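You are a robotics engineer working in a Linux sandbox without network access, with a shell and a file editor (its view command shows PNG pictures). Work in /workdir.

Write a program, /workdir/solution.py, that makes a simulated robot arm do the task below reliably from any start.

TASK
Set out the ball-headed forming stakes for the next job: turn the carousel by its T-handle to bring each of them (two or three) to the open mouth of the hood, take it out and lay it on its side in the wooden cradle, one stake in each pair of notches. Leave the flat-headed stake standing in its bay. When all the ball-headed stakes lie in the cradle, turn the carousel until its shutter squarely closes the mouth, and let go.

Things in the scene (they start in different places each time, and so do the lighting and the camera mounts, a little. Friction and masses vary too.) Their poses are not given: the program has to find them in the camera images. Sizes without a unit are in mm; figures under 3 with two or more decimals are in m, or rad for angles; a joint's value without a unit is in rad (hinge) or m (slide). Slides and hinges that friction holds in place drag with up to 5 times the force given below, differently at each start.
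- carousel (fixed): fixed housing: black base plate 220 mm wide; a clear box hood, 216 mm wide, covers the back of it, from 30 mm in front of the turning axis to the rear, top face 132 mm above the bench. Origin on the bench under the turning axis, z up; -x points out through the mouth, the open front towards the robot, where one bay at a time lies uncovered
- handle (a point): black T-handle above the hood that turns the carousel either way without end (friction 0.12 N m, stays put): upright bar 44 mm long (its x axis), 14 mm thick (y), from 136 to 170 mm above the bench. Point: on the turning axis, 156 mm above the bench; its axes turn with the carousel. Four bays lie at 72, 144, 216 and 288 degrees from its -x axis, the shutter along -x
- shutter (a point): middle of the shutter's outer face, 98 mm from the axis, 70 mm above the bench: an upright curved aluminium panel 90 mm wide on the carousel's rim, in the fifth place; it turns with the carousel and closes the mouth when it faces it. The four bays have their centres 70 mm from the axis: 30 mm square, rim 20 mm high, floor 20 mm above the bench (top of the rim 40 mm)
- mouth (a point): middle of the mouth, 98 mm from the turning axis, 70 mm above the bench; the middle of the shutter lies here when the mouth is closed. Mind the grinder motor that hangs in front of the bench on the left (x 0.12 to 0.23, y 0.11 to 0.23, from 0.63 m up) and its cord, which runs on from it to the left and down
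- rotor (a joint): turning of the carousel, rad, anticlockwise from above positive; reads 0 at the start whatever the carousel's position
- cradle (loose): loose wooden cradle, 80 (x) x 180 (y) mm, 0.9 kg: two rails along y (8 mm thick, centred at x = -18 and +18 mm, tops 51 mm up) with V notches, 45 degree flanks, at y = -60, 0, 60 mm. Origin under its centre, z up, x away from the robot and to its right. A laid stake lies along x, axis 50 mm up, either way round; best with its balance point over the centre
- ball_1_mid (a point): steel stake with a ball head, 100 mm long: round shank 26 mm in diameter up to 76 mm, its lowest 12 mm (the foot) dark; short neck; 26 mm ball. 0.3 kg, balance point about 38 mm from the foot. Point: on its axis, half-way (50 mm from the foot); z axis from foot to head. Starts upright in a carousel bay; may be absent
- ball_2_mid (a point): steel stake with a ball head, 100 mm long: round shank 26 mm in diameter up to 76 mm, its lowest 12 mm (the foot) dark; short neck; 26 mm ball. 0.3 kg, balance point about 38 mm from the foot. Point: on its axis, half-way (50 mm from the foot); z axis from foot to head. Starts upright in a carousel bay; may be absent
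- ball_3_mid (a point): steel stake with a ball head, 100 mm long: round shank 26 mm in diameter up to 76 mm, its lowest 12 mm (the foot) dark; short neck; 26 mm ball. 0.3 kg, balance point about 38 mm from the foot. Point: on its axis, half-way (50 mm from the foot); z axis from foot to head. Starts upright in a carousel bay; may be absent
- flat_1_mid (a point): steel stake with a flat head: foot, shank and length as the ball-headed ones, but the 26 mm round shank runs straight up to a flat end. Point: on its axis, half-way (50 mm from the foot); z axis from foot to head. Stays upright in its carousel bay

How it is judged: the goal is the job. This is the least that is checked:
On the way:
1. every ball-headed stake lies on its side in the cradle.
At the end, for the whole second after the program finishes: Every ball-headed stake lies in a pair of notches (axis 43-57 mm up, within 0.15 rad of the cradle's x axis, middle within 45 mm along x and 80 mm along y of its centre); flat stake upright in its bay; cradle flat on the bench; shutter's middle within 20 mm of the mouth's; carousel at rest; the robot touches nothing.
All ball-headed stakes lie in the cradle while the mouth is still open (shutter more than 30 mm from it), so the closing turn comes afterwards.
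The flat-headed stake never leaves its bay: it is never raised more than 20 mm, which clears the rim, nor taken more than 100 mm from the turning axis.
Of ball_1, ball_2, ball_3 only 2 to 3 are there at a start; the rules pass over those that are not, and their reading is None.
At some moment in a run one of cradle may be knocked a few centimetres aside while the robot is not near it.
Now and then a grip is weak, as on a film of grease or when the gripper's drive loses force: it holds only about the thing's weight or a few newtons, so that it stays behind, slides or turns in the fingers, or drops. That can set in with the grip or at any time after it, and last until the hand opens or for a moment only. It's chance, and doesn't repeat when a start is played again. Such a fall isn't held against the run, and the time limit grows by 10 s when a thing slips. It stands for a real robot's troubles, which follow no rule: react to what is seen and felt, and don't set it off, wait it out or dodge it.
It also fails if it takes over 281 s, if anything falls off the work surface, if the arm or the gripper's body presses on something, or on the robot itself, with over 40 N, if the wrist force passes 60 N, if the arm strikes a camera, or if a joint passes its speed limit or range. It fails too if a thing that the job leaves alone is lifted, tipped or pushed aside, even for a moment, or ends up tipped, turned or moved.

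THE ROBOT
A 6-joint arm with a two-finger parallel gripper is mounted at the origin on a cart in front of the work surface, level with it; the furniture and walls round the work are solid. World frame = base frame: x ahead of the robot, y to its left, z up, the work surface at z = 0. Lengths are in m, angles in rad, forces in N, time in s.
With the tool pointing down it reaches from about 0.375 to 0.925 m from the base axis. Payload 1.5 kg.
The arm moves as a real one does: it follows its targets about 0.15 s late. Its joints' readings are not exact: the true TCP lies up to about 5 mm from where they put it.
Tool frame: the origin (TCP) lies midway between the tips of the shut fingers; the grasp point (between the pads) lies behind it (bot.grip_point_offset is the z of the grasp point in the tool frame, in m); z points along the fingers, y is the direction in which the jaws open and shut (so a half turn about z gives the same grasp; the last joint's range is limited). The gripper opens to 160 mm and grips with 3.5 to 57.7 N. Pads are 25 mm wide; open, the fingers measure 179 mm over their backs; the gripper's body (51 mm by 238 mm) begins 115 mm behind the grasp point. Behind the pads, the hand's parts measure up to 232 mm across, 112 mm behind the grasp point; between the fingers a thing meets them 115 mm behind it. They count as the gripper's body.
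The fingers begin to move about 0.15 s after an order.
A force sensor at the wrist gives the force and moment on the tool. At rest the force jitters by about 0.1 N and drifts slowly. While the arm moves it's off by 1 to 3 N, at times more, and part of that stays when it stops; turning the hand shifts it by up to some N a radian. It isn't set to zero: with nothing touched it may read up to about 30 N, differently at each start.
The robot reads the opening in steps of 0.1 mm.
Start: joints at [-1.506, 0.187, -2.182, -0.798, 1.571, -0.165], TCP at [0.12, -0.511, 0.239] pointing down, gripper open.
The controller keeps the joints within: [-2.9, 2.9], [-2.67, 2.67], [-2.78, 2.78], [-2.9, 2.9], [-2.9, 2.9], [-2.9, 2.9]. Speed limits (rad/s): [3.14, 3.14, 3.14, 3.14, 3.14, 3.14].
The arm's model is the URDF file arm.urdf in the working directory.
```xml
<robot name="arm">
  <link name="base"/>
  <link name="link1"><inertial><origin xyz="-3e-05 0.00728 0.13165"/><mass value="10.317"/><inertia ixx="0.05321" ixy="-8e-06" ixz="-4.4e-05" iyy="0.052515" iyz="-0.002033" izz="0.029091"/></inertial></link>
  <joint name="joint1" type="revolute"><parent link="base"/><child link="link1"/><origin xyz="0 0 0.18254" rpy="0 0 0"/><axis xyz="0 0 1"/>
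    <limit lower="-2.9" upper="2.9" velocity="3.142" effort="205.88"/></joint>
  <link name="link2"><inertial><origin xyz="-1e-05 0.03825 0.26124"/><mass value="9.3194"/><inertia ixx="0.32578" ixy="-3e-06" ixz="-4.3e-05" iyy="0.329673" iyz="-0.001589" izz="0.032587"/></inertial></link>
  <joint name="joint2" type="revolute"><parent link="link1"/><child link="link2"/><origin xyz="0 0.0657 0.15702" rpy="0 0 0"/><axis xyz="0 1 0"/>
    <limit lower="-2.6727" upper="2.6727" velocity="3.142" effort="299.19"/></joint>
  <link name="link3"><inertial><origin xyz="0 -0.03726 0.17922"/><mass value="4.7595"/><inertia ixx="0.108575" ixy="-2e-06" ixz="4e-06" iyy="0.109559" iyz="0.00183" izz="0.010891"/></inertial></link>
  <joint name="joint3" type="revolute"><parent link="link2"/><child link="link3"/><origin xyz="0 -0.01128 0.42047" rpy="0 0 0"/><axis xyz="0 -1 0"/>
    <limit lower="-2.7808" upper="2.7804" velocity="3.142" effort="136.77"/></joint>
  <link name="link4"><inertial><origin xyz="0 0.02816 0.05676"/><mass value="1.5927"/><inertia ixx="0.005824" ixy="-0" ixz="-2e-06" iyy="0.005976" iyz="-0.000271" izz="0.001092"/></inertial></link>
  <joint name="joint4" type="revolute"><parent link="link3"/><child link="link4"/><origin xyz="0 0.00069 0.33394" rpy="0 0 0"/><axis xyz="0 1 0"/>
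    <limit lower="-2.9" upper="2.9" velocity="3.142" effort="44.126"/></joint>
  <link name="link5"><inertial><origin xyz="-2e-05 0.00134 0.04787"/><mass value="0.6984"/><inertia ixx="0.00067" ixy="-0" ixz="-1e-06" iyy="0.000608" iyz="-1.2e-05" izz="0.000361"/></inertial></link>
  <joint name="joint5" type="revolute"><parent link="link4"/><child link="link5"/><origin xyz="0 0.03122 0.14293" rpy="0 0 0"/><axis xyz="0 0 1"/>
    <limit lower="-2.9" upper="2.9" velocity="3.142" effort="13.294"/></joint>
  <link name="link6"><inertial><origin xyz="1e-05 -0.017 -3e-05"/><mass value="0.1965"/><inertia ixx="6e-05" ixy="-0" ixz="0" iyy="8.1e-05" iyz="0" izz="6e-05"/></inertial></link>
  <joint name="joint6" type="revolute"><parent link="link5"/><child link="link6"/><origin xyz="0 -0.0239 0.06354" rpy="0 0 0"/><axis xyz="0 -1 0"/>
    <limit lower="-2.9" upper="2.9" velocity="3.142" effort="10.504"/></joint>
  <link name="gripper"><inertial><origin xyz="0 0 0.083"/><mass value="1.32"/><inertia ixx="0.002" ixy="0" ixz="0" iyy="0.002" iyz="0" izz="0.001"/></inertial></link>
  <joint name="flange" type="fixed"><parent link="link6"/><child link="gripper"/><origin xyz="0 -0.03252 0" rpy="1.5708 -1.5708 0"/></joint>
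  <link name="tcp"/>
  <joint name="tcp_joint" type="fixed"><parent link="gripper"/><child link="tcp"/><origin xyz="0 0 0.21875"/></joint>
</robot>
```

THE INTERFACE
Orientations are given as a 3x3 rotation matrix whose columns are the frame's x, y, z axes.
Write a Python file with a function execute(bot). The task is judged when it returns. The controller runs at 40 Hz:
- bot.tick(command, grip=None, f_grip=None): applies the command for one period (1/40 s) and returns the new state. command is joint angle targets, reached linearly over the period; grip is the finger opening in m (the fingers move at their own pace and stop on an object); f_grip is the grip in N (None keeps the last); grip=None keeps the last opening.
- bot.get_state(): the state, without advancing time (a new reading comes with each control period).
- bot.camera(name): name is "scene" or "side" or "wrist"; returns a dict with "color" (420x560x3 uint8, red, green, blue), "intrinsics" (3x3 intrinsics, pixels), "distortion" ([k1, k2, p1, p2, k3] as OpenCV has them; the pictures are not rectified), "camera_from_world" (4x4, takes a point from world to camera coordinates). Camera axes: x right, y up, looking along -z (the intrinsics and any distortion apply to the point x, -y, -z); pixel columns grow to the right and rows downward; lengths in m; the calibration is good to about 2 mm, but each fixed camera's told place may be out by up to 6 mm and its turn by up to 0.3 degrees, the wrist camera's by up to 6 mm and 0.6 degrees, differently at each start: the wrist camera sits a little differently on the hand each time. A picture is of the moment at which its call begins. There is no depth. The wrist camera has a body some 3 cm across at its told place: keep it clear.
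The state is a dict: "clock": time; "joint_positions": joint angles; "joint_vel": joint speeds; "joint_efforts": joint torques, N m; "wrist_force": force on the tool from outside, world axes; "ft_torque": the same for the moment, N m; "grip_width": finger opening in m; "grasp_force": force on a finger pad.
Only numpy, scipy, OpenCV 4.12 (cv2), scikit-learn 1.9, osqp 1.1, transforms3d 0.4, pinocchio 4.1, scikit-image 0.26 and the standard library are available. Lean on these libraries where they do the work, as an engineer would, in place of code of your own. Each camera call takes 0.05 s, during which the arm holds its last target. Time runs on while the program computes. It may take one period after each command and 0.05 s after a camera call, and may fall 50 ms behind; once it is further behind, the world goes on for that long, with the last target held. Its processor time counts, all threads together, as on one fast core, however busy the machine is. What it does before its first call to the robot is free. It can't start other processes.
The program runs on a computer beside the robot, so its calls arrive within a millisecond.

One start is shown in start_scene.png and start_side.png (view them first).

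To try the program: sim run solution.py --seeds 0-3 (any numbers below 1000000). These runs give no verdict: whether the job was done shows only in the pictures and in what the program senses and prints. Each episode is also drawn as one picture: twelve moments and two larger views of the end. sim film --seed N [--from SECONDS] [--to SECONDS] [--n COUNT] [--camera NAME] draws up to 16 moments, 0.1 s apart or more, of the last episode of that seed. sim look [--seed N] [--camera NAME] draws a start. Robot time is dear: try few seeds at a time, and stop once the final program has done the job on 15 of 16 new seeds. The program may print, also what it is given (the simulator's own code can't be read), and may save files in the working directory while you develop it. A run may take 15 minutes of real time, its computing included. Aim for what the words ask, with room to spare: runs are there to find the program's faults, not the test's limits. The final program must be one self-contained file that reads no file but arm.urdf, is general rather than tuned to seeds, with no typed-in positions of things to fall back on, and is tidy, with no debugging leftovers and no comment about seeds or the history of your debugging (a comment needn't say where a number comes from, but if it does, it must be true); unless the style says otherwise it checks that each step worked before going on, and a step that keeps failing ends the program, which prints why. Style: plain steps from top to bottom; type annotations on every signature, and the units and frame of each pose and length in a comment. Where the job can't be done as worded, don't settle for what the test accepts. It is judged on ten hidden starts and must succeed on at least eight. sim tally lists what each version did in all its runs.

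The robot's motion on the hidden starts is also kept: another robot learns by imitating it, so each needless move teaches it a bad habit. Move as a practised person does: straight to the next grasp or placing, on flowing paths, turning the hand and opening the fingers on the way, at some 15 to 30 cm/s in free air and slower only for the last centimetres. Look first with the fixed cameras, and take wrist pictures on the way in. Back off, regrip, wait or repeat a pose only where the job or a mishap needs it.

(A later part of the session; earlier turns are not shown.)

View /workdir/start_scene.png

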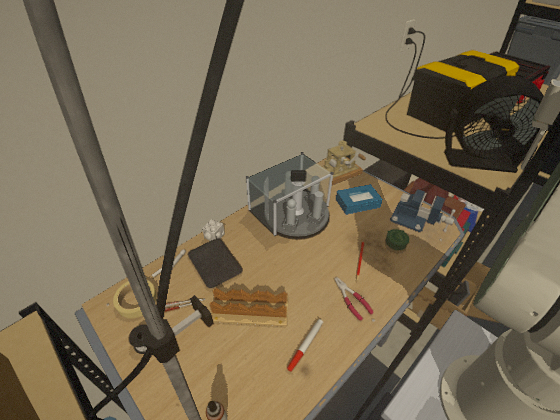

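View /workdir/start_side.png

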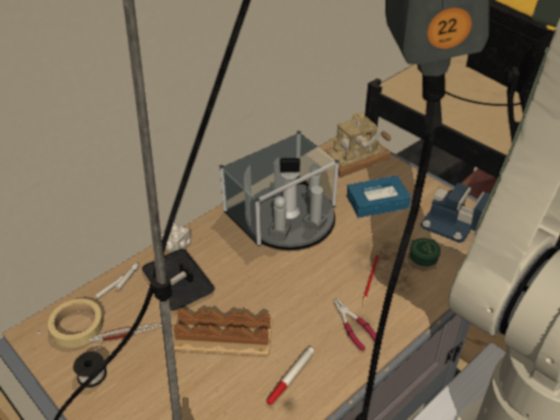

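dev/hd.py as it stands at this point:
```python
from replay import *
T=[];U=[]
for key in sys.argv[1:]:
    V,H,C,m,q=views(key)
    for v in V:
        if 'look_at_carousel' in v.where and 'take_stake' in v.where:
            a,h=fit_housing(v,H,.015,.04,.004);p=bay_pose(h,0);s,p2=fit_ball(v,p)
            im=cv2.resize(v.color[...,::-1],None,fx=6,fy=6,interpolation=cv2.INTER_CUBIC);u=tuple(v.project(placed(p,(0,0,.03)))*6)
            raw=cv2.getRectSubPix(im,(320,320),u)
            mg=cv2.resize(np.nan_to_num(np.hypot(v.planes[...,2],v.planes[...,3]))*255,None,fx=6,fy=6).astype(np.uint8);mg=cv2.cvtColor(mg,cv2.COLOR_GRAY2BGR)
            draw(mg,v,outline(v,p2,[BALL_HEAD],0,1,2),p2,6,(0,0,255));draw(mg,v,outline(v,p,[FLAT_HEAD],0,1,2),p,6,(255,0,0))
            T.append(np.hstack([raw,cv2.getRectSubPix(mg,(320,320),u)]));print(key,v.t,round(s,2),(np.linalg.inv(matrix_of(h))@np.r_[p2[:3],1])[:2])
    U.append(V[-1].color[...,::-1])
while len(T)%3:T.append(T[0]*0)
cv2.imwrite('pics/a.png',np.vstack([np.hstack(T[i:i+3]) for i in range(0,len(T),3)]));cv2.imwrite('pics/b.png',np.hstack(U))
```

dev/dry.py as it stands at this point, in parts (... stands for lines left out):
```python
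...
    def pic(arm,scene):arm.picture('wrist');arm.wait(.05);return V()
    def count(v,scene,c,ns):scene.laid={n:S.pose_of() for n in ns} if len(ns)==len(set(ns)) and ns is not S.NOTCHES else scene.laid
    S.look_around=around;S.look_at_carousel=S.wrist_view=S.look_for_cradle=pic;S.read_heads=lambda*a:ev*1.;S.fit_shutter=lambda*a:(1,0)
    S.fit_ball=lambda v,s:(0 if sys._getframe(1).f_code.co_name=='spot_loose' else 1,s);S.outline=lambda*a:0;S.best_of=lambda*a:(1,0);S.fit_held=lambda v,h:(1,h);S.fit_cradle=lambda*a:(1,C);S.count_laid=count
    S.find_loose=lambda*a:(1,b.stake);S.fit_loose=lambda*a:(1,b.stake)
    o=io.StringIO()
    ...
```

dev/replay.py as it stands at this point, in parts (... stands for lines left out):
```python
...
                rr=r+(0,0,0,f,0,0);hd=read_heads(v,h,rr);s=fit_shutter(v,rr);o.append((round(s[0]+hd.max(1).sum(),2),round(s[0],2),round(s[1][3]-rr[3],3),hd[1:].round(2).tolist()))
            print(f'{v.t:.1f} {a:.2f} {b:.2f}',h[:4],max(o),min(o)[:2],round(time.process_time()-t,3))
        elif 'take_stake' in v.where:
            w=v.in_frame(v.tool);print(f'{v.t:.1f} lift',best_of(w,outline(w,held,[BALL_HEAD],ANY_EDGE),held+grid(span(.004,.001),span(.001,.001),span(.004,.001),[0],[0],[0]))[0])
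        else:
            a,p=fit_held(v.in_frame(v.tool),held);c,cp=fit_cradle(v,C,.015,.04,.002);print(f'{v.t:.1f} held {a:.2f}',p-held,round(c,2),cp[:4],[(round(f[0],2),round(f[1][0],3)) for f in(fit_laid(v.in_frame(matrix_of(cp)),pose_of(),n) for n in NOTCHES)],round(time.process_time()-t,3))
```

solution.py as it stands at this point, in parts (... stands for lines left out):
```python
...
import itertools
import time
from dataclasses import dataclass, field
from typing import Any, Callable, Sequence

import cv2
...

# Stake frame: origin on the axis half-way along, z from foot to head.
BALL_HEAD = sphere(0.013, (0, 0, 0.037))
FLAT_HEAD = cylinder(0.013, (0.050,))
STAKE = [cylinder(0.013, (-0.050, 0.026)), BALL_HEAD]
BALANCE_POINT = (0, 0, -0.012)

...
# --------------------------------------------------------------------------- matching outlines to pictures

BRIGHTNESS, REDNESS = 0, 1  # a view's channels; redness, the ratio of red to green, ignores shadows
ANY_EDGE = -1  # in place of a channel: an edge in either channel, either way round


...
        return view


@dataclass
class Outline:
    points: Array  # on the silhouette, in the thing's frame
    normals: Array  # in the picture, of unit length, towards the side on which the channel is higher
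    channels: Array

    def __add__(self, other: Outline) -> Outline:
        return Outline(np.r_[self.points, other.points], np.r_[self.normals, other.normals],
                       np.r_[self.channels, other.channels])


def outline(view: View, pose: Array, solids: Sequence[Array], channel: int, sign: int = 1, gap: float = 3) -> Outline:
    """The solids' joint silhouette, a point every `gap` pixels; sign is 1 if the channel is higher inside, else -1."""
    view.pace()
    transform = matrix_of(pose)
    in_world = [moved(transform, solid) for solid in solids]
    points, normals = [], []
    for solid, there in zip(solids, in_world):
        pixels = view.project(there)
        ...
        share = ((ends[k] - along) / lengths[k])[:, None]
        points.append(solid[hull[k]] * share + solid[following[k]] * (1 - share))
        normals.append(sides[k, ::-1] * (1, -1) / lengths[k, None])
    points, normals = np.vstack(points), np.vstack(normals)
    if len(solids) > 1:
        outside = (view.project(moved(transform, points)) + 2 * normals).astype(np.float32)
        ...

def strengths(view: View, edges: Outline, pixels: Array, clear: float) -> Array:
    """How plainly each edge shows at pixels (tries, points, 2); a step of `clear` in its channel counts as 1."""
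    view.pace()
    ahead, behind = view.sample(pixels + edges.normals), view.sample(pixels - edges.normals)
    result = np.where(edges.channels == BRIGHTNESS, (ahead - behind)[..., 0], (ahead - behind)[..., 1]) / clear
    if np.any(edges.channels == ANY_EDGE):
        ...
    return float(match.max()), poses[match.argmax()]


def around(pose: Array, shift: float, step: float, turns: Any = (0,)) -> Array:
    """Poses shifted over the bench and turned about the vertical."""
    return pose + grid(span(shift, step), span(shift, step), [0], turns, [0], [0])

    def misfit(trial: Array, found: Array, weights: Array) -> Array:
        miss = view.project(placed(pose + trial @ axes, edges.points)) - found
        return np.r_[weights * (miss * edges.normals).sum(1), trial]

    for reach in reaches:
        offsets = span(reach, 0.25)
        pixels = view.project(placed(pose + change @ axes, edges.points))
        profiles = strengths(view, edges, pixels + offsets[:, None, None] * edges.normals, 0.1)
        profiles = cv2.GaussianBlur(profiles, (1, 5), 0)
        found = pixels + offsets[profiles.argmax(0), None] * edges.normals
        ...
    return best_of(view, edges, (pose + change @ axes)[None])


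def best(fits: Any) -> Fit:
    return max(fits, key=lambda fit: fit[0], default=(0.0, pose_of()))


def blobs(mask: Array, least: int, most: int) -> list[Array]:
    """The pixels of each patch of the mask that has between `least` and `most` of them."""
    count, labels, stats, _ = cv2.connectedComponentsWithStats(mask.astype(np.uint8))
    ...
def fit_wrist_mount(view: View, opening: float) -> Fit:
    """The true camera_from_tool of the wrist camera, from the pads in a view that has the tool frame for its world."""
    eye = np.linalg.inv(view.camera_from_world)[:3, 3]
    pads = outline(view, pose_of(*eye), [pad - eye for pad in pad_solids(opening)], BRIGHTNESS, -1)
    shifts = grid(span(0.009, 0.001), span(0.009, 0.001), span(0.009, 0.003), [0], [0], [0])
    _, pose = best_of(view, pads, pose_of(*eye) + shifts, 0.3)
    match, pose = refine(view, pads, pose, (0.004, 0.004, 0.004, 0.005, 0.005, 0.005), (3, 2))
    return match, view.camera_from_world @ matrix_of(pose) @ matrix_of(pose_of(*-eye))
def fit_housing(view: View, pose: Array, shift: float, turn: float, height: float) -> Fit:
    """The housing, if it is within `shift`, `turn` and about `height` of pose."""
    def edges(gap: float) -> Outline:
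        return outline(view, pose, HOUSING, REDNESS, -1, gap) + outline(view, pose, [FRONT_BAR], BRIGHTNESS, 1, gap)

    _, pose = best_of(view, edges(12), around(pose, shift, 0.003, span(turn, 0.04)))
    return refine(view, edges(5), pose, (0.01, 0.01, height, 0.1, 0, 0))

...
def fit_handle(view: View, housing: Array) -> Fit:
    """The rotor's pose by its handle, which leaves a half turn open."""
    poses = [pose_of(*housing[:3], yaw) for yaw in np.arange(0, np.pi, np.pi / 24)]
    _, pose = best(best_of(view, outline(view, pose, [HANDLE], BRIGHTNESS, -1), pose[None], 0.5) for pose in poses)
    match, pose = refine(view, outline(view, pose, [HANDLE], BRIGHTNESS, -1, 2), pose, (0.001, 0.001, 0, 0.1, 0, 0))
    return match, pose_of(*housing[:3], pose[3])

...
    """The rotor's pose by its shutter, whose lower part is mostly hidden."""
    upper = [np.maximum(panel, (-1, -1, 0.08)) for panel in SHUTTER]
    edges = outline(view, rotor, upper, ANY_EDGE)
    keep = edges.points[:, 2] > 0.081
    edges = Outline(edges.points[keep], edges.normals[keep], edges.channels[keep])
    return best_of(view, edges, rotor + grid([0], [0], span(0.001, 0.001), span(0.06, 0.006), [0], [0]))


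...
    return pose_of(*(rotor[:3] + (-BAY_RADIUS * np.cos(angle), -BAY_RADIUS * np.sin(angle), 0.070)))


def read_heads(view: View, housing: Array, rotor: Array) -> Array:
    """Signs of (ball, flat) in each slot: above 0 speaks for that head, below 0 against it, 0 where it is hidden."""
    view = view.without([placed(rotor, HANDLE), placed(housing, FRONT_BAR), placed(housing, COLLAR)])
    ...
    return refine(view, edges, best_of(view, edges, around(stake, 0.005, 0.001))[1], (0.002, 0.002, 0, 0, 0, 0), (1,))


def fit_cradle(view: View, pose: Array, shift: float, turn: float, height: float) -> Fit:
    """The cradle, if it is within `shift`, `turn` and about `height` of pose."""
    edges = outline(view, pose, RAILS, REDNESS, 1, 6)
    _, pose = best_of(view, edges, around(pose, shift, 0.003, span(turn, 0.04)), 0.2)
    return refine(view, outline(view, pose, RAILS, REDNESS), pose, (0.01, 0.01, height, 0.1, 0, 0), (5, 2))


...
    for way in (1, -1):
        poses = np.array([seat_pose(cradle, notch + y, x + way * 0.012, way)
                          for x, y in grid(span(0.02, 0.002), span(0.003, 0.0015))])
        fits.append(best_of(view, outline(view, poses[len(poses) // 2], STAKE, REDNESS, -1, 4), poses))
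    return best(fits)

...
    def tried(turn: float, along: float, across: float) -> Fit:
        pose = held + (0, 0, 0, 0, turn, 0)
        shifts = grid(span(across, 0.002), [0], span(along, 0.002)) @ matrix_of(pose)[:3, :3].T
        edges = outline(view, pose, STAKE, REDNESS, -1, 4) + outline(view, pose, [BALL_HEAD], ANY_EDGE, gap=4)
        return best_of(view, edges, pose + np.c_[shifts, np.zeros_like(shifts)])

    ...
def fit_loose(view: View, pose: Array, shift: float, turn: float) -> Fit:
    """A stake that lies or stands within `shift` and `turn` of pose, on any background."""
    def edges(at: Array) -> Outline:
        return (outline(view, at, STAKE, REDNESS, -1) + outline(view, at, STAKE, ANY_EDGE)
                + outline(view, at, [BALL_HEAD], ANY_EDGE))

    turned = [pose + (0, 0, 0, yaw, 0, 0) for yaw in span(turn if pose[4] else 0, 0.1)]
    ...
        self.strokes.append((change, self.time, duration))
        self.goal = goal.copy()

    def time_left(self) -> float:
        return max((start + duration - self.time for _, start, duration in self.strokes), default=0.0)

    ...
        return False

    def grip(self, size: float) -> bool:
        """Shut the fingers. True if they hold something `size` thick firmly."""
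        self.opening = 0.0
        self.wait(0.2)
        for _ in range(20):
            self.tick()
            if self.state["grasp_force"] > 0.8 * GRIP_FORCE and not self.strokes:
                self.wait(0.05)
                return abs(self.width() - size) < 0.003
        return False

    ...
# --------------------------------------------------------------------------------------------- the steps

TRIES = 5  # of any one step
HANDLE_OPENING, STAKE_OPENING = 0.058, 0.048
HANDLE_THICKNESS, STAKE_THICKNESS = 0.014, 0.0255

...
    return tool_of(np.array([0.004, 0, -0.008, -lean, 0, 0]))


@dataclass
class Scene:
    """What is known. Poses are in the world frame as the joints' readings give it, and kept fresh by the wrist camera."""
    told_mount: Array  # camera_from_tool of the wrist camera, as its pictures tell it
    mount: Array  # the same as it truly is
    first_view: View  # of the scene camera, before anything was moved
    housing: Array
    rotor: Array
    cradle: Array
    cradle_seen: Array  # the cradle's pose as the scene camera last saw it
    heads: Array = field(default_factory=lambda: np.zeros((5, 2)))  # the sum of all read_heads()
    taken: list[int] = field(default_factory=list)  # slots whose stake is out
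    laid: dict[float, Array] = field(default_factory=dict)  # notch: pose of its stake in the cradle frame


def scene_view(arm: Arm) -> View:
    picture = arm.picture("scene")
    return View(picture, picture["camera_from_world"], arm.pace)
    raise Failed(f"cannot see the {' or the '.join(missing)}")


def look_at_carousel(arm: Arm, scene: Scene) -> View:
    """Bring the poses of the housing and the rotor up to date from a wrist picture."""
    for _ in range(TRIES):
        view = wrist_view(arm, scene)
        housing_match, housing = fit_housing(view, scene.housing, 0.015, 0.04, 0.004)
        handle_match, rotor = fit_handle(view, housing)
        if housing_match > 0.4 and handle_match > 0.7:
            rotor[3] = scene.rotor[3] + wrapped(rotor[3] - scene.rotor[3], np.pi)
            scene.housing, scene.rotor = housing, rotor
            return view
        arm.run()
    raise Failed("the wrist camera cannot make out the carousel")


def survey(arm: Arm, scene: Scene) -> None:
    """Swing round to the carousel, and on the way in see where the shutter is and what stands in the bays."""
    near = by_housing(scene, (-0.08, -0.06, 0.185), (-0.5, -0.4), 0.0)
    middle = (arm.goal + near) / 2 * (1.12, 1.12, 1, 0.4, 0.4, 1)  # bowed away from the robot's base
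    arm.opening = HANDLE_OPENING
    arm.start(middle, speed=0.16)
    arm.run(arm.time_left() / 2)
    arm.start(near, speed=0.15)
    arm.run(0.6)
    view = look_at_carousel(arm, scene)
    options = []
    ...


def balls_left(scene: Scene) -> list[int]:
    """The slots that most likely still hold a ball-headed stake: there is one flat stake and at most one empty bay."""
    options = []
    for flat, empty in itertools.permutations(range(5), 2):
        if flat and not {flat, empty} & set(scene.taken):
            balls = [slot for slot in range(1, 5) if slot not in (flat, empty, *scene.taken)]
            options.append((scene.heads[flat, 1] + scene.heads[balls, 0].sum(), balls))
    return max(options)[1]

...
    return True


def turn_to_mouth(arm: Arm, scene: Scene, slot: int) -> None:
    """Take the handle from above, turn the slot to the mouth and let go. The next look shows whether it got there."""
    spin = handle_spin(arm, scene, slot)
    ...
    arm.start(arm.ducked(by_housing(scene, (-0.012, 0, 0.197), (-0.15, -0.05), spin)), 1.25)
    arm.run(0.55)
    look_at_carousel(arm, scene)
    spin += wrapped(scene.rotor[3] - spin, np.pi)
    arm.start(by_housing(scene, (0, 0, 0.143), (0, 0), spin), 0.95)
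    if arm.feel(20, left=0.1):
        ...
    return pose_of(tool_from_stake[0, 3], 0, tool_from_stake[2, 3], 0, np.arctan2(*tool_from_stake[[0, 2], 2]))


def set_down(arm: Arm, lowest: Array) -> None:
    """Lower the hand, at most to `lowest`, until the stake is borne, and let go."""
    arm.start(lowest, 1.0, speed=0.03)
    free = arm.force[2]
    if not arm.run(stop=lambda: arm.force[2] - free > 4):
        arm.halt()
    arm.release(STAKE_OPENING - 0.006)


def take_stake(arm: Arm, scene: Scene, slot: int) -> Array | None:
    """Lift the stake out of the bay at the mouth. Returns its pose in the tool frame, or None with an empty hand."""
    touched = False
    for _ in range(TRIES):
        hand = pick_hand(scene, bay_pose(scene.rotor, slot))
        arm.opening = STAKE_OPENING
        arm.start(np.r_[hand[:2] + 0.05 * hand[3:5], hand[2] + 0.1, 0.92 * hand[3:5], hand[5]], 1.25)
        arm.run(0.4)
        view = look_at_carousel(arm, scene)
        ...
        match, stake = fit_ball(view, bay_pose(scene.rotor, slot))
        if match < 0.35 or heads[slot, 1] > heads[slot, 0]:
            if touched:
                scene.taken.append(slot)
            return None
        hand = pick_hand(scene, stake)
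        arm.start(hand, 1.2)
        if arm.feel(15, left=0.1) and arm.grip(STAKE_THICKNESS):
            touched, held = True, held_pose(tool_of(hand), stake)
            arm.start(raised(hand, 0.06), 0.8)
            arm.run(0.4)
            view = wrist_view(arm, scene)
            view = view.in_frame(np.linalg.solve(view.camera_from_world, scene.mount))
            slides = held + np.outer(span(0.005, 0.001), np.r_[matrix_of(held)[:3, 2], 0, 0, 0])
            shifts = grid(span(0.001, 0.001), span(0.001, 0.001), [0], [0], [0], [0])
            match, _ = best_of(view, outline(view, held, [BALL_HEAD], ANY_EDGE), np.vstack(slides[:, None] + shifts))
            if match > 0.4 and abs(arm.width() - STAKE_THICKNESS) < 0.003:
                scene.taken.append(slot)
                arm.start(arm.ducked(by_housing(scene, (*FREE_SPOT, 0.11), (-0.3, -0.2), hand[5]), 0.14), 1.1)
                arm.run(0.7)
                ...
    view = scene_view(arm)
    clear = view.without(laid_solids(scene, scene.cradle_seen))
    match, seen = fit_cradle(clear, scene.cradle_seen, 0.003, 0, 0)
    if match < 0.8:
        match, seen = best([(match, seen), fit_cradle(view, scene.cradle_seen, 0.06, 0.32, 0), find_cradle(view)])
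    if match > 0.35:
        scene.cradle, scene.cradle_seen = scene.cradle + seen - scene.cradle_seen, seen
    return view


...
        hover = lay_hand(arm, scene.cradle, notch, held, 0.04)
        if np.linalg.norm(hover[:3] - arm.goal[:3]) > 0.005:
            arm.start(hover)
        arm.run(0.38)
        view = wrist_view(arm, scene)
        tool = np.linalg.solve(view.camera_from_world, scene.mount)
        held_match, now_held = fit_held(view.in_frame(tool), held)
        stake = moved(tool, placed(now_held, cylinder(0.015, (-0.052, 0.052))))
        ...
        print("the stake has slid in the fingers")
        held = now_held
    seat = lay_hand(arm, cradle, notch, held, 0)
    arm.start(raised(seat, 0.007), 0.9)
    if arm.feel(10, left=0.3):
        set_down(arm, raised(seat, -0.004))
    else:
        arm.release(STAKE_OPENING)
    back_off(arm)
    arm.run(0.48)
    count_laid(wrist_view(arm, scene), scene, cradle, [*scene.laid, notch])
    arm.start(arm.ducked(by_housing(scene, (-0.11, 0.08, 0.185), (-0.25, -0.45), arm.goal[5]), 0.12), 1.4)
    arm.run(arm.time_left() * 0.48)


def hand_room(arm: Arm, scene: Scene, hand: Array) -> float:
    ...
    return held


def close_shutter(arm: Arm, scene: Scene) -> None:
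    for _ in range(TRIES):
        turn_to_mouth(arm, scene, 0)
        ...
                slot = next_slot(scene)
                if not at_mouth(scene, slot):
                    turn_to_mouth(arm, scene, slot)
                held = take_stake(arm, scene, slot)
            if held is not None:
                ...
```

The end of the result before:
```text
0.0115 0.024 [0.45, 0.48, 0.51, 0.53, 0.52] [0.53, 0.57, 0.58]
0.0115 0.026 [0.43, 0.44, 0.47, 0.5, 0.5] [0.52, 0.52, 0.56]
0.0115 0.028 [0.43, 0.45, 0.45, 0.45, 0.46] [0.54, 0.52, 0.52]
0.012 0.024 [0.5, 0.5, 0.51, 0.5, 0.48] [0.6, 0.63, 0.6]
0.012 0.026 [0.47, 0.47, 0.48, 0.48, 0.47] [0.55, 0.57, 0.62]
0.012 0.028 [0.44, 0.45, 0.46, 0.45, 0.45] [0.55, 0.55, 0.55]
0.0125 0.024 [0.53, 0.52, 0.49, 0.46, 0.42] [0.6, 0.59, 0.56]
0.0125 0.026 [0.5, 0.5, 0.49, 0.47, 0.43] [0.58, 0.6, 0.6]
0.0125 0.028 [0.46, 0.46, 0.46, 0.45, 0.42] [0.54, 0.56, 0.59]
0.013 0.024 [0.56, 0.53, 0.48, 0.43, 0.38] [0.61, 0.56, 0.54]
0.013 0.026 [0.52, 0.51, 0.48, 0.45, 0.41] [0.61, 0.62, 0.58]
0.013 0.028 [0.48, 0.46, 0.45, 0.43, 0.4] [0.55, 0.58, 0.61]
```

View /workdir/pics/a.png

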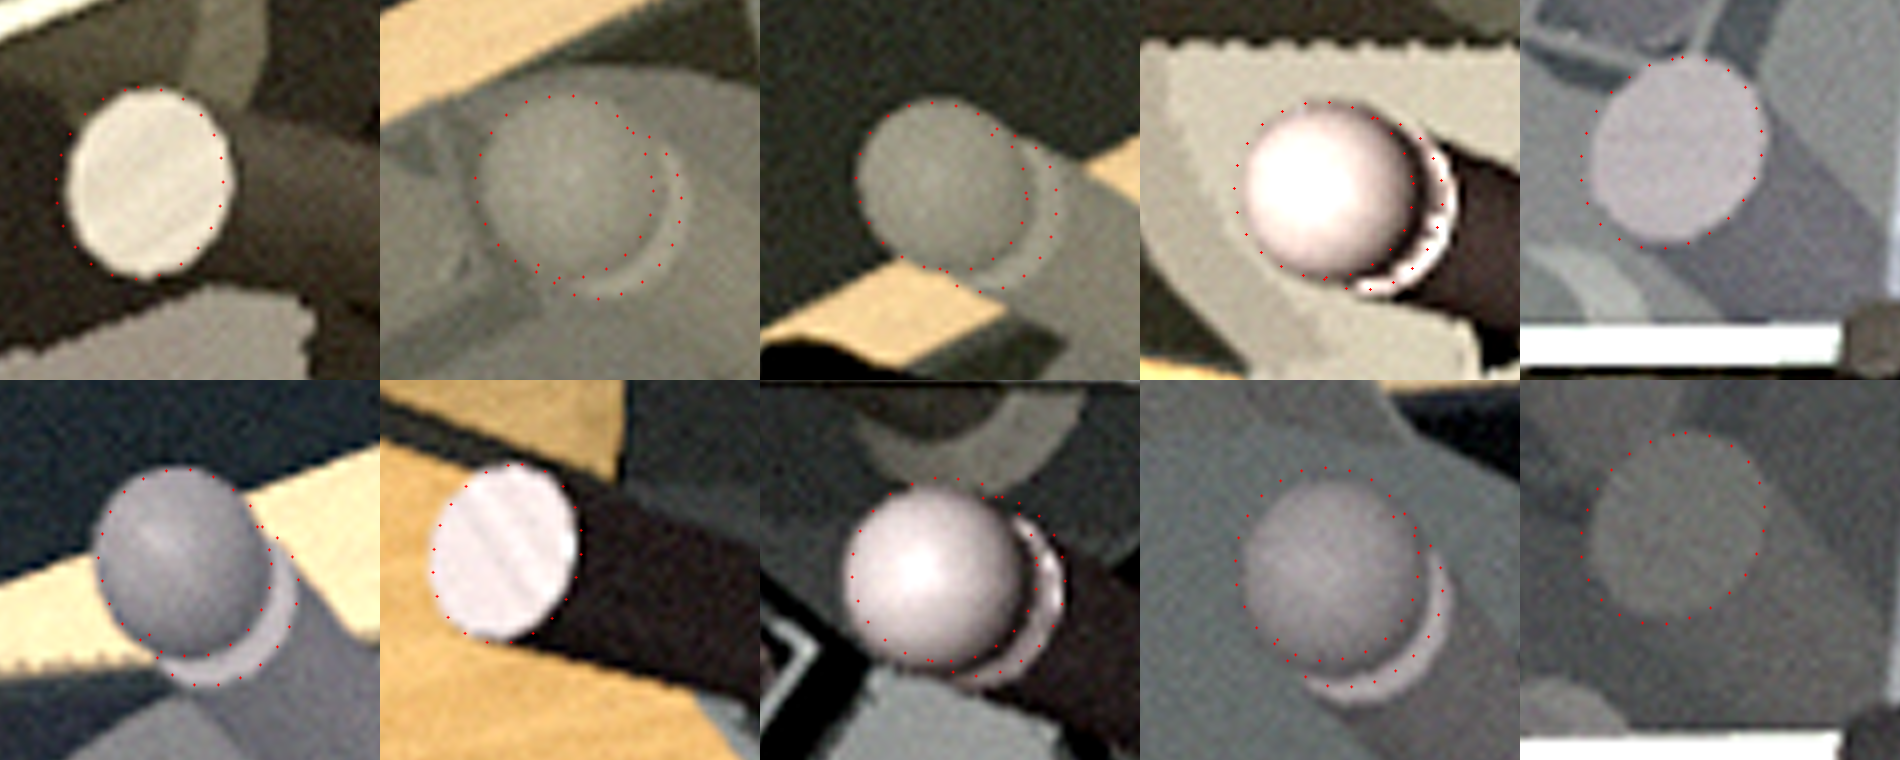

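```bash
cd /workdir; python - <<'E'
s=open('solution.py').read()
def rep(a,b):
    global s
    assert a in s,a
    s=s.replace(a,b)
rep("FLAT_HEAD = cylinder(0.013, (0.050,))\n","BALL_SHADES = [sphere(radius, (0, 0, 0.037)) for radius in (0.007, 0.0105)]  # the ball darkens towards its rim\nSHOULDER = cylinder(0.0127, (0.025,))\nFLAT_HEAD = cylinder(0.0126, (0.050,))\n")
a=s.index("def read_heads");b=s.index("def fit_cradle")
s=s[:a]+'''def ball_outline(view: View, stake: Array) -> Outline:
    edges = outline(view, stake, [BALL_HEAD, SHOULDER], ANY_EDGE, gap=2)
    return sum((outline(view, stake, [shade], BRIGHTNESS) for shade in BALL_SHADES), edges)


def flat_outline(view: View, stake: Array) -> Outline:
    return outline(view, stake, [FLAT_HEAD], ANY_EDGE, gap=1.5)


def read_heads(view: View, housing: Array, rotor: Array) -> Array:
    """Signs of (ball, flat) in each slot: above 0 speaks for that head, below 0 against it, 0 where it is hidden."""
    view = view.without([placed(rotor, HANDLE), placed(housing, FRONT_BAR), placed(housing, COLLAR)])
    signs = np.zeros((5, 2))
    for slot, (kind, head) in itertools.product(range(1, 5), enumerate((ball_outline, flat_outline))):
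        pose = bay_pose(rotor, slot)
        edges = head(view, pose)
        seen = np.isfinite(view.sample(view.project(placed(pose, edges.points))[None])[..., 0]).mean()
        match, _ = best_of(view, edges, around(pose, 0.0021, 0.0007), SHADING)
        signs[slot, kind] = max(0, 1.5 * seen - 0.5) * (match - 0.35)
    return signs


def fit_ball(view: View, stake: Array) -> Fit:
    """An upright stake by its ball, if it is within 3 mm of pose `stake`."""
    return best_of(view, ball_outline(view, stake), around(stake, 0.003, 0.0005), SHADING)


'''+s[b:]
rep("ANY_EDGE = -1 ","SHADING = 0.02  # the step in brightness, over two pixels, that a ball's shading makes even under the hood\nANY_EDGE = -1 ")
open('solution.py','w').write(s)
E
cat > dev/cls.py <<'E'
from replay import *
TR={'018685':(1,0),'028719':(2,0),'065874':(2,0),'035530':(2,1),'002770':(1,2)}
R={'ball':[],'flat':[],'none':[],'flip':[]}
for key,(fl,em) in TR.items():
    V,H,C,m,q=views(key);r0=None
    for v in V:
        if 'look_at_carousel' not in v.where:break
        a,h=fit_housing(v,H,.015,.04,.004);b,r=fit_handle(v,h)
        o=sorted([(fit_shutter(v,r)[0]+read_heads(v,h,r).max(1).sum(),r) for r in(r,r+(0,0,0,np.pi,0,0))],key=lambda x:-x[0]);r=o[0][1];hd=read_heads(v,h,r)
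        w='S' if 'survey' in v.where else 'P' if 'take_stake' in v.where else 'H';R['flip'].append((w,round(o[0][0],2),round(o[1][0],2)))
        for k in range(1,5):R['flat' if k==fl else 'none' if k==em else 'ball'].append((w+('m' if abs(wrapped(r[3]+k*SLOT_ANGLE-h[3]))<.3 else ''),*hd[k].round(2).tolist()))
for k in R:print(k,*[f'{a}:{b}/{c}' for a,b,c in sorted(R[k])])
E
python dev/cls.py; python dev/hd.py 028719 065874 035530 002770
```

```text
ball H:0.02/-0.0 H:0.14/-0.02 H:0.17/0.04 H:0.26/-0.17 H:0.28/-0.05 H:0.29/-0.04 H:0.3/-0.12 H:0.3/-0.09 H:0.31/-0.15 H:0.31/-0.08 H:0.41/-0.01 H:0.44/-0.05 Hm:0.33/0.02 P:0.09/-0.17 P:0.09/-0.12 P:0.11/-0.32 P:0.13/-0.13 P:0.22/-0.13 P:0.32/-0.15 P:0.35/-0.14 P:0.4/-0.06 Pm:0.11/0.08 Pm:0.19/0.04 Pm:0.21/0.04 Pm:0.26/0.11 Pm:0.39/0.12 S:0.0/-0.16 S:0.03/-0.26 S:0.04/-0.23 S:0.12/-0.26 S:0.31/-0.23 S:0.33/-0.19 S:0.33/-0.09 S:0.34/-0.17 S:0.34/-0.06 S:0.37/-0.07 S:0.38/-0.24 S:0.4/0.05 Sm:0.35/-0.15
flat H:-0.02/0.29 H:-0.0/0.0 H:0.0/0.09 H:0.02/0.1 H:0.08/0.38 P:-0.13/0.35 P:-0.06/0.09 P:-0.0/0.0 P:-0.0/0.0 P:0.02/0.24 S:-0.1/0.27 S:-0.09/0.38 S:-0.07/0.33 S:-0.0/0.08 S:0.01/0.47
none H:-0.15/-0.1 H:-0.0/-0.0 P:-0.23/-0.19 P:-0.0/-0.0 S:-0.23/-0.26 S:-0.0/-0.23
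flip H:0.68/-0.29 H:1.28/-0.3 H:1.61/-0.62 H:1.63/-0.33 H:1.69/-0.43 P:0.79/-0.88 P:1.08/-0.82 P:1.35/-0.74 P:1.43/-0.63 P:1.72/-0.27 S:0.75/-0.57 S:1.38/-0.65 S:1.46/-0.62 S:1.67/-0.29 S:2.02/-0.3
028719 7.2833 0.7 [-0.0703 -0.0011]
028719 21.7333 0.62 [-0.0699 -0.0005]
028719 33.875 0.71 [-0.0709 -0.0007]
065874 7.3417 0.72 [-0.0709 -0.0007]
065874 19.5667 0.79 [-0.071  -0.0002]
065874 33.1917 0.79 [-0.0715 -0.0003]
035530 10.475 0.67 [-0.0712 -0.0013]
035530 22.15 0.69 [-0.0718 -0.0009]
002770 7.2417 0.63 [-0.0725 -0.0006]
002770 18.9667 0.73 [-0.0724 -0.0016]
```

```bash
cd /workdir; python - <<'E'
s=open('solution.py').read()
def rep(a,b):
    global s
    assert a in s,a
    s=s.replace(a,b)
# outlines carry their own expected step
rep("SHADING = 0.02  # the step in brightness, over two pixels, that a ball's shading makes even under the hood\n","")
a=s.index("@dataclass\nclass Outline");b=s.index("    view.pace()\n    transform = matrix_of(pose)")
s=s[:a]+'''@dataclass
class Outline:
    points: Array  # on the silhouette, in the thing's frame
    normals: Array  # in the picture, outwards, of unit length
    channels: Array
    steps: Array  # by how much the channel is higher one pixel inside than one pixel outside, at a plain edge

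    def __add__(self, other: Outline) -> Outline:
        return Outline(*map(np.concatenate, zip(vars(self).values(), vars(other).values())))

    def __getitem__(self, chosen: Array) -> Outline:
        return Outline(*(values[chosen] for values in vars(self).values()))


def outline(view: View, pose: Array, solids: Sequence[Array], channel: int, step: float = 1, gap: float = 3) -> Outline:
    """The solids' joint silhouette at a pose, with a point every `gap` pixels."""
'''+s[b:]
a=s.index("    points, normals = np.vstack(points), np.vstack(normals)");b=s.index("def around(")
s=s[:a]+'''    count = sum(map(len, points))
    edges = Outline(np.vstack(points), np.vstack(normals), np.full(count, channel), np.full(count, step))
    if len(solids) == 1:
        return edges
    outside = (view.project(moved(transform, edges.points)) + 2 * edges.normals).astype(np.float32)
    return edges[cv2.remap(view.cover(in_world), outside[None], None, cv2.INTER_NEAREST)[0] == 0]


def strengths(view: View, edges: Outline, pixels: Array) -> Array:
    """How strongly each edge shows at pixels of shape (tries, points, 2); 1 is plain, NaN is hidden."""
    view.pace()
    rise = view.sample(pixels - edges.normals) - view.sample(pixels + edges.normals)
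    result = np.where(edges.channels == BRIGHTNESS, rise[..., BRIGHTNESS], rise[..., REDNESS]) / edges.steps
    if np.any(edges.channels == ANY_EDGE):
        here, (nx, ny) = view.sample(pixels), edges.normals.T
        crest = np.abs(here[..., 2] * nx + here[..., 3] * ny) - np.abs(here[..., 2] * ny - here[..., 3] * nx)
        result = np.where(edges.channels == ANY_EDGE, crest, result)
    return result


def best(fits: Iterable[Fit]) -> Fit:
    return max(fits, key=lambda fit: fit[0], default=(0.0, pose_of()))


def best_of(view: View, edges: Outline, poses: Array) -> Fit:
    """The one of the poses that matches best. A pose at which little of the outline is seen counts for less."""
    fits = []
    for batch in np.array_split(poses, 1 + len(poses) * len(edges.points) // 50000):
        turns = Rotation.from_euler("ZYX", batch[:, 3:]).as_matrix()
        pixels = view.project(edges.points @ turns.transpose(0, 2, 1) + batch[:, None, :3])
        values = np.clip(strengths(view, edges, pixels), -0.3, 1)
        match = np.nansum(values, 1) / np.maximum(np.isfinite(values).sum(1), 0.2 * len(edges.points))
        fits.append((float(match.max()), batch[match.argmax()]))
    return best(fits)


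'''+s[b:]
rep('''def best(fits: Any) -> Fit:
    return max(fits, key=lambda fit: fit[0], default=(0.0, pose_of()))


''','')
rep("Any, Callable, Sequence","Any, Callable, Iterable, Sequence")
rep("edges.normals, 0.1)","edges.normals)")
rep("BRIGHTNESS, -1)\n    shifts","BRIGHTNESS, -0.25)\n    shifts");rep("+ shifts, 0.3)","+ shifts)")
rep("        return outline(view, pose, HOUSING, REDNESS, -1, gap) + outline(view, pose, [FRONT_BAR], BRIGHTNESS, 1, gap)","        return (outline(view, pose, HOUSING, REDNESS, -0.1, gap)\n                + outline(view, pose, [FRONT_BAR], BRIGHTNESS, 0.1, gap))")
rep("[HANDLE], BRIGHTNESS, -1), pose[None], 0.5)","[HANDLE], BRIGHTNESS, -0.5), pose[None])")
rep("    match, pose = refine(view, outline(view, pose, [HANDLE], BRIGHTNESS, -1, 2), pose, (0.001, 0.001, 0, 0.1, 0, 0))","    match, pose = refine(view, outline(view, pose, [HANDLE], BRIGHTNESS, -0.1), pose, (0.001, 0.001, 0, 0.1, 0, 0))")
rep('''    keep = edges.points[:, 2] > 0.081
    edges = Outline(edges.points[keep], edges.normals[keep], edges.channels[keep])
    return best_of(view, edges, rotor + grid([0], [0], span(0.001, 0.001), span(0.06, 0.006), [0], [0]))''','''    poses = rotor + grid([0], [0], span(0.001, 0.001), span(0.06, 0.006), [0], [0])
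    return best_of(view, edges[edges.points[:, 2] > 0.081], poses)''')
rep("[shade], BRIGHTNESS) for","[shade], BRIGHTNESS, 0.02) for");rep(", SHADING)",")")
rep("RAILS, REDNESS, 1, 6)","RAILS, REDNESS, 0.2, 6)");rep("span(turn, 0.04)), 0.2)","span(turn, 0.04)))");rep("outline(view, pose, RAILS, REDNESS), pose","outline(view, pose, RAILS, REDNESS, 0.1), pose")
rep("STAKE, REDNESS, -1, 4), poses))","STAKE, REDNESS, -0.1, 4), poses))")
rep("edges = outline(view, pose, STAKE, REDNESS, -1, 4) + outline(view, pose, [BALL_HEAD], ANY_EDGE, gap=4)","edges = outline(view, pose, STAKE, REDNESS, -0.1, 5) + ball_outline(view, pose, 7)")
rep('''        return (outline(view, at, STAKE, REDNESS, -1) + outline(view, at, STAKE, ANY_EDGE)
                + outline(view, at, [BALL_HEAD], ANY_EDGE))''','''        return outline(view, at, STAKE, REDNESS, -0.1) + outline(view, at, STAKE, ANY_EDGE) + ball_outline(view, at, 4)''')
rep('''def ball_outline(view: View, stake: Array) -> Outline:
    edges = outline(view, stake, [BALL_HEAD, SHOULDER], ANY_EDGE, gap=2)
    return sum((outline(view, stake, [shade], BRIGHTNESS, 0.02) for''','''def ball_outline(view: View, stake: Array, gap: float = 2) -> Outline:
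    edges = outline(view, stake, [BALL_HEAD, SHOULDER], ANY_EDGE, gap=gap)
    return sum((outline(view, stake, [shade], BRIGHTNESS, 0.02, 1.5 * gap) for''')

# gripping
rep('''        self.opening = 0.0
        self.wait(0.2)
        for _ in range(20):
            self.tick()
''','''        self.opening = size + 0.008
        self.wait(0.1)
        for _ in range(30):
            self.opening = max(0.0, self.opening - 0.002)
            self.tick()
''')
rep("                self.wait(0.05)\n                return abs","                self.opening = 0.0\n                self.wait(0.05)\n                return abs")
rep('"""Shut the fingers. True','"""Shut the fingers, gently at the end. True')
rep('''    def time_left(self)''','''    def amend(self, goal: Array) -> None:
        """Bend the strokes under way so that they end at `goal`."""
        self.start(goal, max(0.4, self.time_left() - 0.15))

    def time_left(self)''')
rep("HANDLE_OPENING, STAKE_OPENING = 0.058, 0.048","OPENING, NARROW_OPENING = 0.051, 0.042  # of the fingers; narrow between the cradle's teeth")
rep("STAKE_OPENING - 0.006","NARROW_OPENING");s=s.replace("HANDLE_OPENING","OPENING").replace("STAKE_OPENING","OPENING")

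# looks gather evidence
rep('''def look_at_carousel(arm: Arm, scene: Scene) -> View:
    """Bring the poses of the housing and the rotor up to date from a wrist picture."""''','''def look_at_carousel(arm: Arm, scene: Scene) -> View:
    """Bring the housing, the rotor and what stands in the bays up to date from a wrist picture."""''')
rep('''            scene.housing, scene.rotor = housing, rotor
            return view
        arm.run()
''','''            scene.housing, scene.rotor = housing, rotor
            scene.heads += read_heads(view, housing, rotor)
            return view
        arm.halt()
        arm.wait(0.2)
''')
rep("scene.heads[balls, 0].sum(), balls))","(scene.heads[balls, 0] + 0.05).sum(), balls))")
rep('''there is one flat stake and at most one empty bay."""''','''there is one flat stake and at most one empty bay.

    A bay that has been hidden so far counts as full.
    """''')

a=s.index("def turn_to_mouth");b=s.index("    spin += wrapped(scene.rotor[3] - spin")
s=s[:a]+'''def turn_to_mouth(arm: Arm, scene: Scene) -> None:
    """Take the handle from above, turn the next slot to the mouth and let go. The next look shows if it got there."""
    slot, balls = next_slot(scene), balls_left(scene)
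    spin = handle_spin(arm, scene, slot)
    if arm.goal[2] < 0.16:  # from the cradle: rise on the way, the wrist well to the right
        some_spin = arm.goal[5] + np.clip(0.35 * (spin - arm.goal[5]), -0.7, 0.7)
        arm.start(arm.ducked(by_housing(scene, (-0.10, 0.09, 0.19), (-0.05, -0.6), some_spin), 0.12), 1.4)
        arm.run(0.55 * arm.time_left())
    arm.opening = OPENING
    arm.start(arm.ducked(by_housing(scene, (-0.012, 0, 0.197), (-0.15, -0.05), spin)), 1.3)
    arm.run(0.55)
    look_at_carousel(arm, scene)
    if balls_left(scene) != balls:
        slot = next_slot(scene)
'''+s[b:]
rep('''    arm.start(arm.ducked(by_housing(scene, (-0.11, 0.08, 0.185), (-0.25, -0.45), arm.goal[5]), 0.12), 1.4)
    arm.run(arm.time_left() * 0.48)
''','')
rep('''    arm.start(lowest, 1.0, speed=0.03)
    free = arm.force[2]
    if not arm.run(stop=lambda: arm.force[2] - free > 4):''','''    arm.start(lowest, 1.3, speed=0.025)
    free = arm.force[2]
    if not arm.run(stop=lambda: arm.force[2] - free > 3.5):''')
a=s.index("        arm.start(np.r_[hand[:2] + 0.05");b=s.index("        if arm.feel(15")
s=s[:a]+'''        arm.start(np.r_[hand[:2] + 0.07 * hand[3:5], hand[2] + 0.095, 0.92 * hand[3:5], hand[5]], 1.25)
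        arm.run(0.38)
        arm.start(hand, 1.45)
        arm.run(1.2)
        view = look_at_carousel(arm, scene)
        match, stake = fit_ball(view, bay_pose(scene.rotor, slot))
        if not (at_mouth(scene, slot) and match > 0.45 and slot in balls_left(scene)):
            if touched and at_mouth(scene, slot):
                scene.taken.append(slot)
            arm.halt()
            arm.start(arm.ducked(np.r_[arm.goal[:2], 0.185, arm.goal[3:]]))
            arm.run(0.4)
            return None
        hand = pick_hand(scene, stake)
        arm.amend(hand)
'''+s[b:]
a=s.index("            view = wrist_view(arm, scene)\n            view = view.in_frame(np");b=s.index("                scene.taken.append(slot)\n                arm.start")
s=s[:a]+'''            if still_held(arm, scene, held):
'''+s[b:]
rep('''def set_down(''','''def still_held(arm: Arm, scene: Scene, held: Array) -> bool:
    """Whether the stake has come along and sits within 5 mm of `held`, its pose in the tool frame."""
    view = wrist_view(arm, scene)
    view = view.in_frame(np.linalg.solve(view.camera_from_world, scene.mount))
    shifts = grid(span(0.002, 0.001), span(0.001, 0.001), span(0.005, 0.001)) @ matrix_of(held)[:3, :3].T
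    match, _ = best_of(view, ball_outline(view, held), held + np.c_[shifts, np.zeros_like(shifts)])
    return match > 0.45 and abs(arm.width() - STAKE_THICKNESS) < 0.003


def set_down(''')
rep('''    if match < 0.8:
        match, seen = best([(match, seen), fit_cradle(view, scene.cradle_seen, 0.06, 0.32, 0), find_cradle(view)])
''','''    if match < 0.8:
        match, seen = best([(match, seen), find_cradle(view)])
    if match < 0.6:
        match, seen = best([(match, seen), fit_cradle(view, scene.cradle_seen, 0.06, 0.32, 0)])
''')
rep('''        arm.run(0.38)
        view = wrist_view(arm, scene)
        tool =''','''        arm.run(0.28)
        view = wrist_view(arm, scene)
        tool =''')
rep("    arm.start(raised(seat, 0.007), 0.9)\n    if arm.feel(10, left=0.3):\n        set_down(arm, raised(seat, -0.004))\n    else:\n        arm.release(OPENING)","    arm.start(raised(seat, 0.006), 0.8)\n    if arm.feel(10, left=0.3):\n        set_down(arm, raised(seat, -0.003))\n    else:\n        arm.release(NARROW_OPENING)")
a=s.index("def close_shutter")
s=s[:a]+'''def lay_all_stakes(arm: Arm, scene: Scene) -> None:
    setbacks = 0
    while len(scene.laid) < len(scene.taken) or balls_left(scene):
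        laid_before = len(scene.laid)
        if len(scene.laid) < len(scene.taken):
            held = take_loose(arm, scene)
        else:
            if not at_mouth(scene, next_slot(scene)):
                turn_to_mouth(arm, scene)
            held = take_stake(arm, scene, next_slot(scene)) if balls_left(scene) else None
        if held is not None:
            lay_stake(arm, scene, held)
        setbacks = 0 if len(scene.laid) > laid_before else setbacks + 1
        if setbacks > TRIES:
            raise Failed("cannot get the next stake into the cradle")


def close_shutter(arm: Arm, scene: Scene) -> bool:
    """True if the shutter is then seen squarely in the mouth, and no ball-headed stake in a bay."""
    turn_to_mouth(arm, scene)
    arm.run()
    look_at_carousel(arm, scene)
    return abs(off_mouth(scene, 0)) < 0.06 and not balls_left(scene)


def execute(bot: Any) -> None:
    arm = Arm(bot)
    try:
        scene = look_around(arm)
        survey(arm, scene)
        for _ in range(TRIES):
            lay_all_stakes(arm, scene)
            if close_shutter(arm, scene):
                print(f"done: {len(scene.laid)} stakes lie in the cradle and the shutter is closed")
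                return
        raise Failed("the shutter does not come to the mouth")
    except Failed as reason:
        print(f"stopped: {reason}")
'''
open('solution.py','w').write(s)
s=open('dev/dry.py').read()
rep("S.outline=lambda*a:0;","S.still_held=lambda a,s,h:bool(pic(a,s));")
open('dev/dry.py','w').write(s)
s=open('dev/replay.py').read()
rep("outline(w,held,[BALL_HEAD],ANY_EDGE)","ball_outline(w,held)")
open('dev/replay.py','w').write(s)
E
python dev/dry.py 40 & (python dev/cls.py; python dev/replay.py 035530 | grep -E "lift|held") > /tmp/l.txt; wait; cat /tmp/l.txt
```

```text
  elbow   body    camera  wrist   j4z     limit   -qd     -speed  -q1     -duck   f-hood  f-handl f-shut f-stake bodyz 38.03374999999893
survey 
 [[ 0.1645  0.1748  0.2433  0.2464  0.386   0.3404 -0.8955 -0.3217  0.6873  0.      0.0596  0.086   0.0695  0.0783  0.2338]
 [ 0.1669  0.1757  0.2437  0.2472  0.3883  0.3841 -0.8445 -0.3189  0.6965 -0.      0.0604  0.0873  0.0733  0.0803  0.2342]
 [ 0.1755  0.1797  0.246   0.2507  0.3938  0.4331 -0.7922 -0.3162  0.7317 -0.      0.0641  0.0923  0.1524  0.084   0.2348]]
turn_to_mouth 
 [[ 0.0327  0.0141  0.0057  0.0535  0.3453  0.0809 -2.3502 -0.3323  0.0133 -0.0106  0.01    0.0125  0.0398  0.0296  0.0671]
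 [ 0.0461  0.027   0.0132  0.0558  0.3557  0.2554 -2.1712 -0.3282  0.0449 -0.      0.01    0.0126  0.0513  0.0296  0.0796]
 [ 0.058   0.0432  0.0228  0.0653  0.3674  0.4397 -1.7874 -0.3059  0.0952 -0.      0.01    0.0127  0.0597  0.0297  0.0972]]
take_stake 
 [[ 0.049   0.0298  0.1096  0.1081  0.1011  0.14   -1.9082 -0.2387 -0.0839  0.      0.0096  0.0138  0.0092  0.01    0.1187]
 [ 0.0566  0.0307  0.11    0.1089  0.1026  0.1847 -1.9039 -0.2381 -0.0691 -0.      0.0109  0.0144  0.0092  0.01    0.1187]
 [ 0.0701  0.0307  0.11    0.1089  0.1152  0.2933 -1.8911 -0.2373 -0.0133 -0.      0.0111  0.0153  0.0147  0.01    0.1187]]
lay_stake 
 [[ 0.0244  0.0448  0.0036  0.0408  0.223   0.0822 -2.3798 -0.343  -0.0483 -0.0665  0.0405  0.1513  0.0303  0.1078  0.0609]
 [ 0.0322  0.0614  0.0115  0.0547  0.2249  0.1203 -2.3669 -0.337  -0.0256 -0.0058  0.0414  0.1845  0.0309  0.1443  0.0678]
 [ 0.0526  0.0793  0.0274  0.0683  0.2357  0.1862 -1.9283 -0.3263  0.0152 -0.      0.0418  0.2211  0.0372  0.1875  0.0815]]
execute 
 [[ 0.06    0.1148  0.1811  0.18    0.3936  0.5841 -1.2462 -0.131   0.3086  0.      0.0258  0.0176  0.0848  0.0434  0.2685]
 [ 0.0783  0.115   0.1817  0.18    0.4017  0.6563 -1.0416 -0.131   0.3185 -0.      0.0263  0.0177  0.085   0.0437  0.2708]
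 [ 0.092   0.1155  0.1824  0.1807  0.4204  0.7484 -0.7094 -0.131   0.3414 -0.      0.0271  0.0179  0.0853  0.0508  0.2738]]
ball H:0.01/-0.0 H:0.15/-0.01 H:0.18/0.04 H:0.25/-0.17 H:0.27/-0.06 H:0.3/-0.12 H:0.3/-0.09 H:0.3/-0.04 H:0.31/-0.15 H:0.31/-0.06 H:0.4/-0.01 H:0.44/-0.05 Hm:0.34/0.02 P:0.09/-0.12 P:0.1/-0.16 P:0.11/-0.33 P:0.14/-0.11 P:0.22/-0.12 P:0.31/-0.15 P:0.35/-0.14 P:0.42/-0.07 Pm:0.11/0.08 Pm:0.19/0.05 Pm:0.2/0.03 Pm:0.27/0.11 Pm:0.4/0.12 S:0.01/-0.17 S:0.03/-0.26 S:0.04/-0.22 S:0.11/-0.27 S:0.3/-0.24 S:0.33/-0.18 S:0.34/-0.17 S:0.34/-0.09 S:0.34/-0.06 S:0.37/-0.07 S:0.38/-0.24 S:0.39/0.04 Sm:0.35/-0.17
flat H:-0.02/0.29 H:-0.0/0.0 H:0.0/0.09 H:0.02/0.09 H:0.1/0.39 P:-0.14/0.36 P:-0.05/0.09 P:-0.0/0.0 P:-0.0/0.01 P:0.02/0.24 S:-0.09/0.38 S:-0.08/0.29 S:-0.06/0.34 S:-0.0/0.09 S:0.02/0.46
none H:-0.15/-0.09 H:-0.0/-0.0 P:-0.23/-0.19 P:-0.0/-0.0 S:-0.23/-0.26 S:-0.01/-0.22
flip H:0.68/-0.26 H:1.32/-0.32 H:1.61/-0.62 H:1.64/-0.34 H:1.7/-0.41 P:0.78/-0.9 P:1.13/-0.81 P:1.37/-0.74 P:1.46/-0.62 P:1.7/-0.26 S:0.78/-0.57 S:1.38/-0.66 S:1.51/-0.63 S:1.66/-0.29 S:2.01/-0.3
12.5 lift 0.7484940684983381
14.1 held 0.77 [-0.0001  0.      0.0028  0.      0.      0.    ] 0.87 [ 0.4865  0.1963 -0.001  -0.9541] [(0.16, np.float64(0.018)), (0.31, np.float64(-0.032)), (0.2, np.float64(-0.032))] 0.027
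16.0 held 0.68 [0.0021 0.     0.0143 0.     0.     0.    ] 0.84 [ 0.4882  0.1958 -0.0001 -0.9646] [(0.96, np.float64(-0.004)), (0.11, np.float64(0.024)), (0.13, np.float64(0.018))] 0.282
24.2 lift 0.754439961339323
26.2 held 0.66 [-0.0015  0.      0.0013  0.      0.      0.    ] 0.31 [ 0.4667  0.2124 -0.0004 -0.9912] [(0.06, np.float64(0.022)), (0.09, np.float64(-0.032)), (0.13, np.float64(0.02))] 0.029
28.1 held 0.74 [0.0036 0.     0.0129 0.     0.     0.    ] 0.4 [ 0.4682  0.2099  0.0017 -0.9902] [(0.05, np.float64(-0.002)), (0.09, np.float64(-0.006)), (0.17, np.float64(-0.032))] 0.272
```

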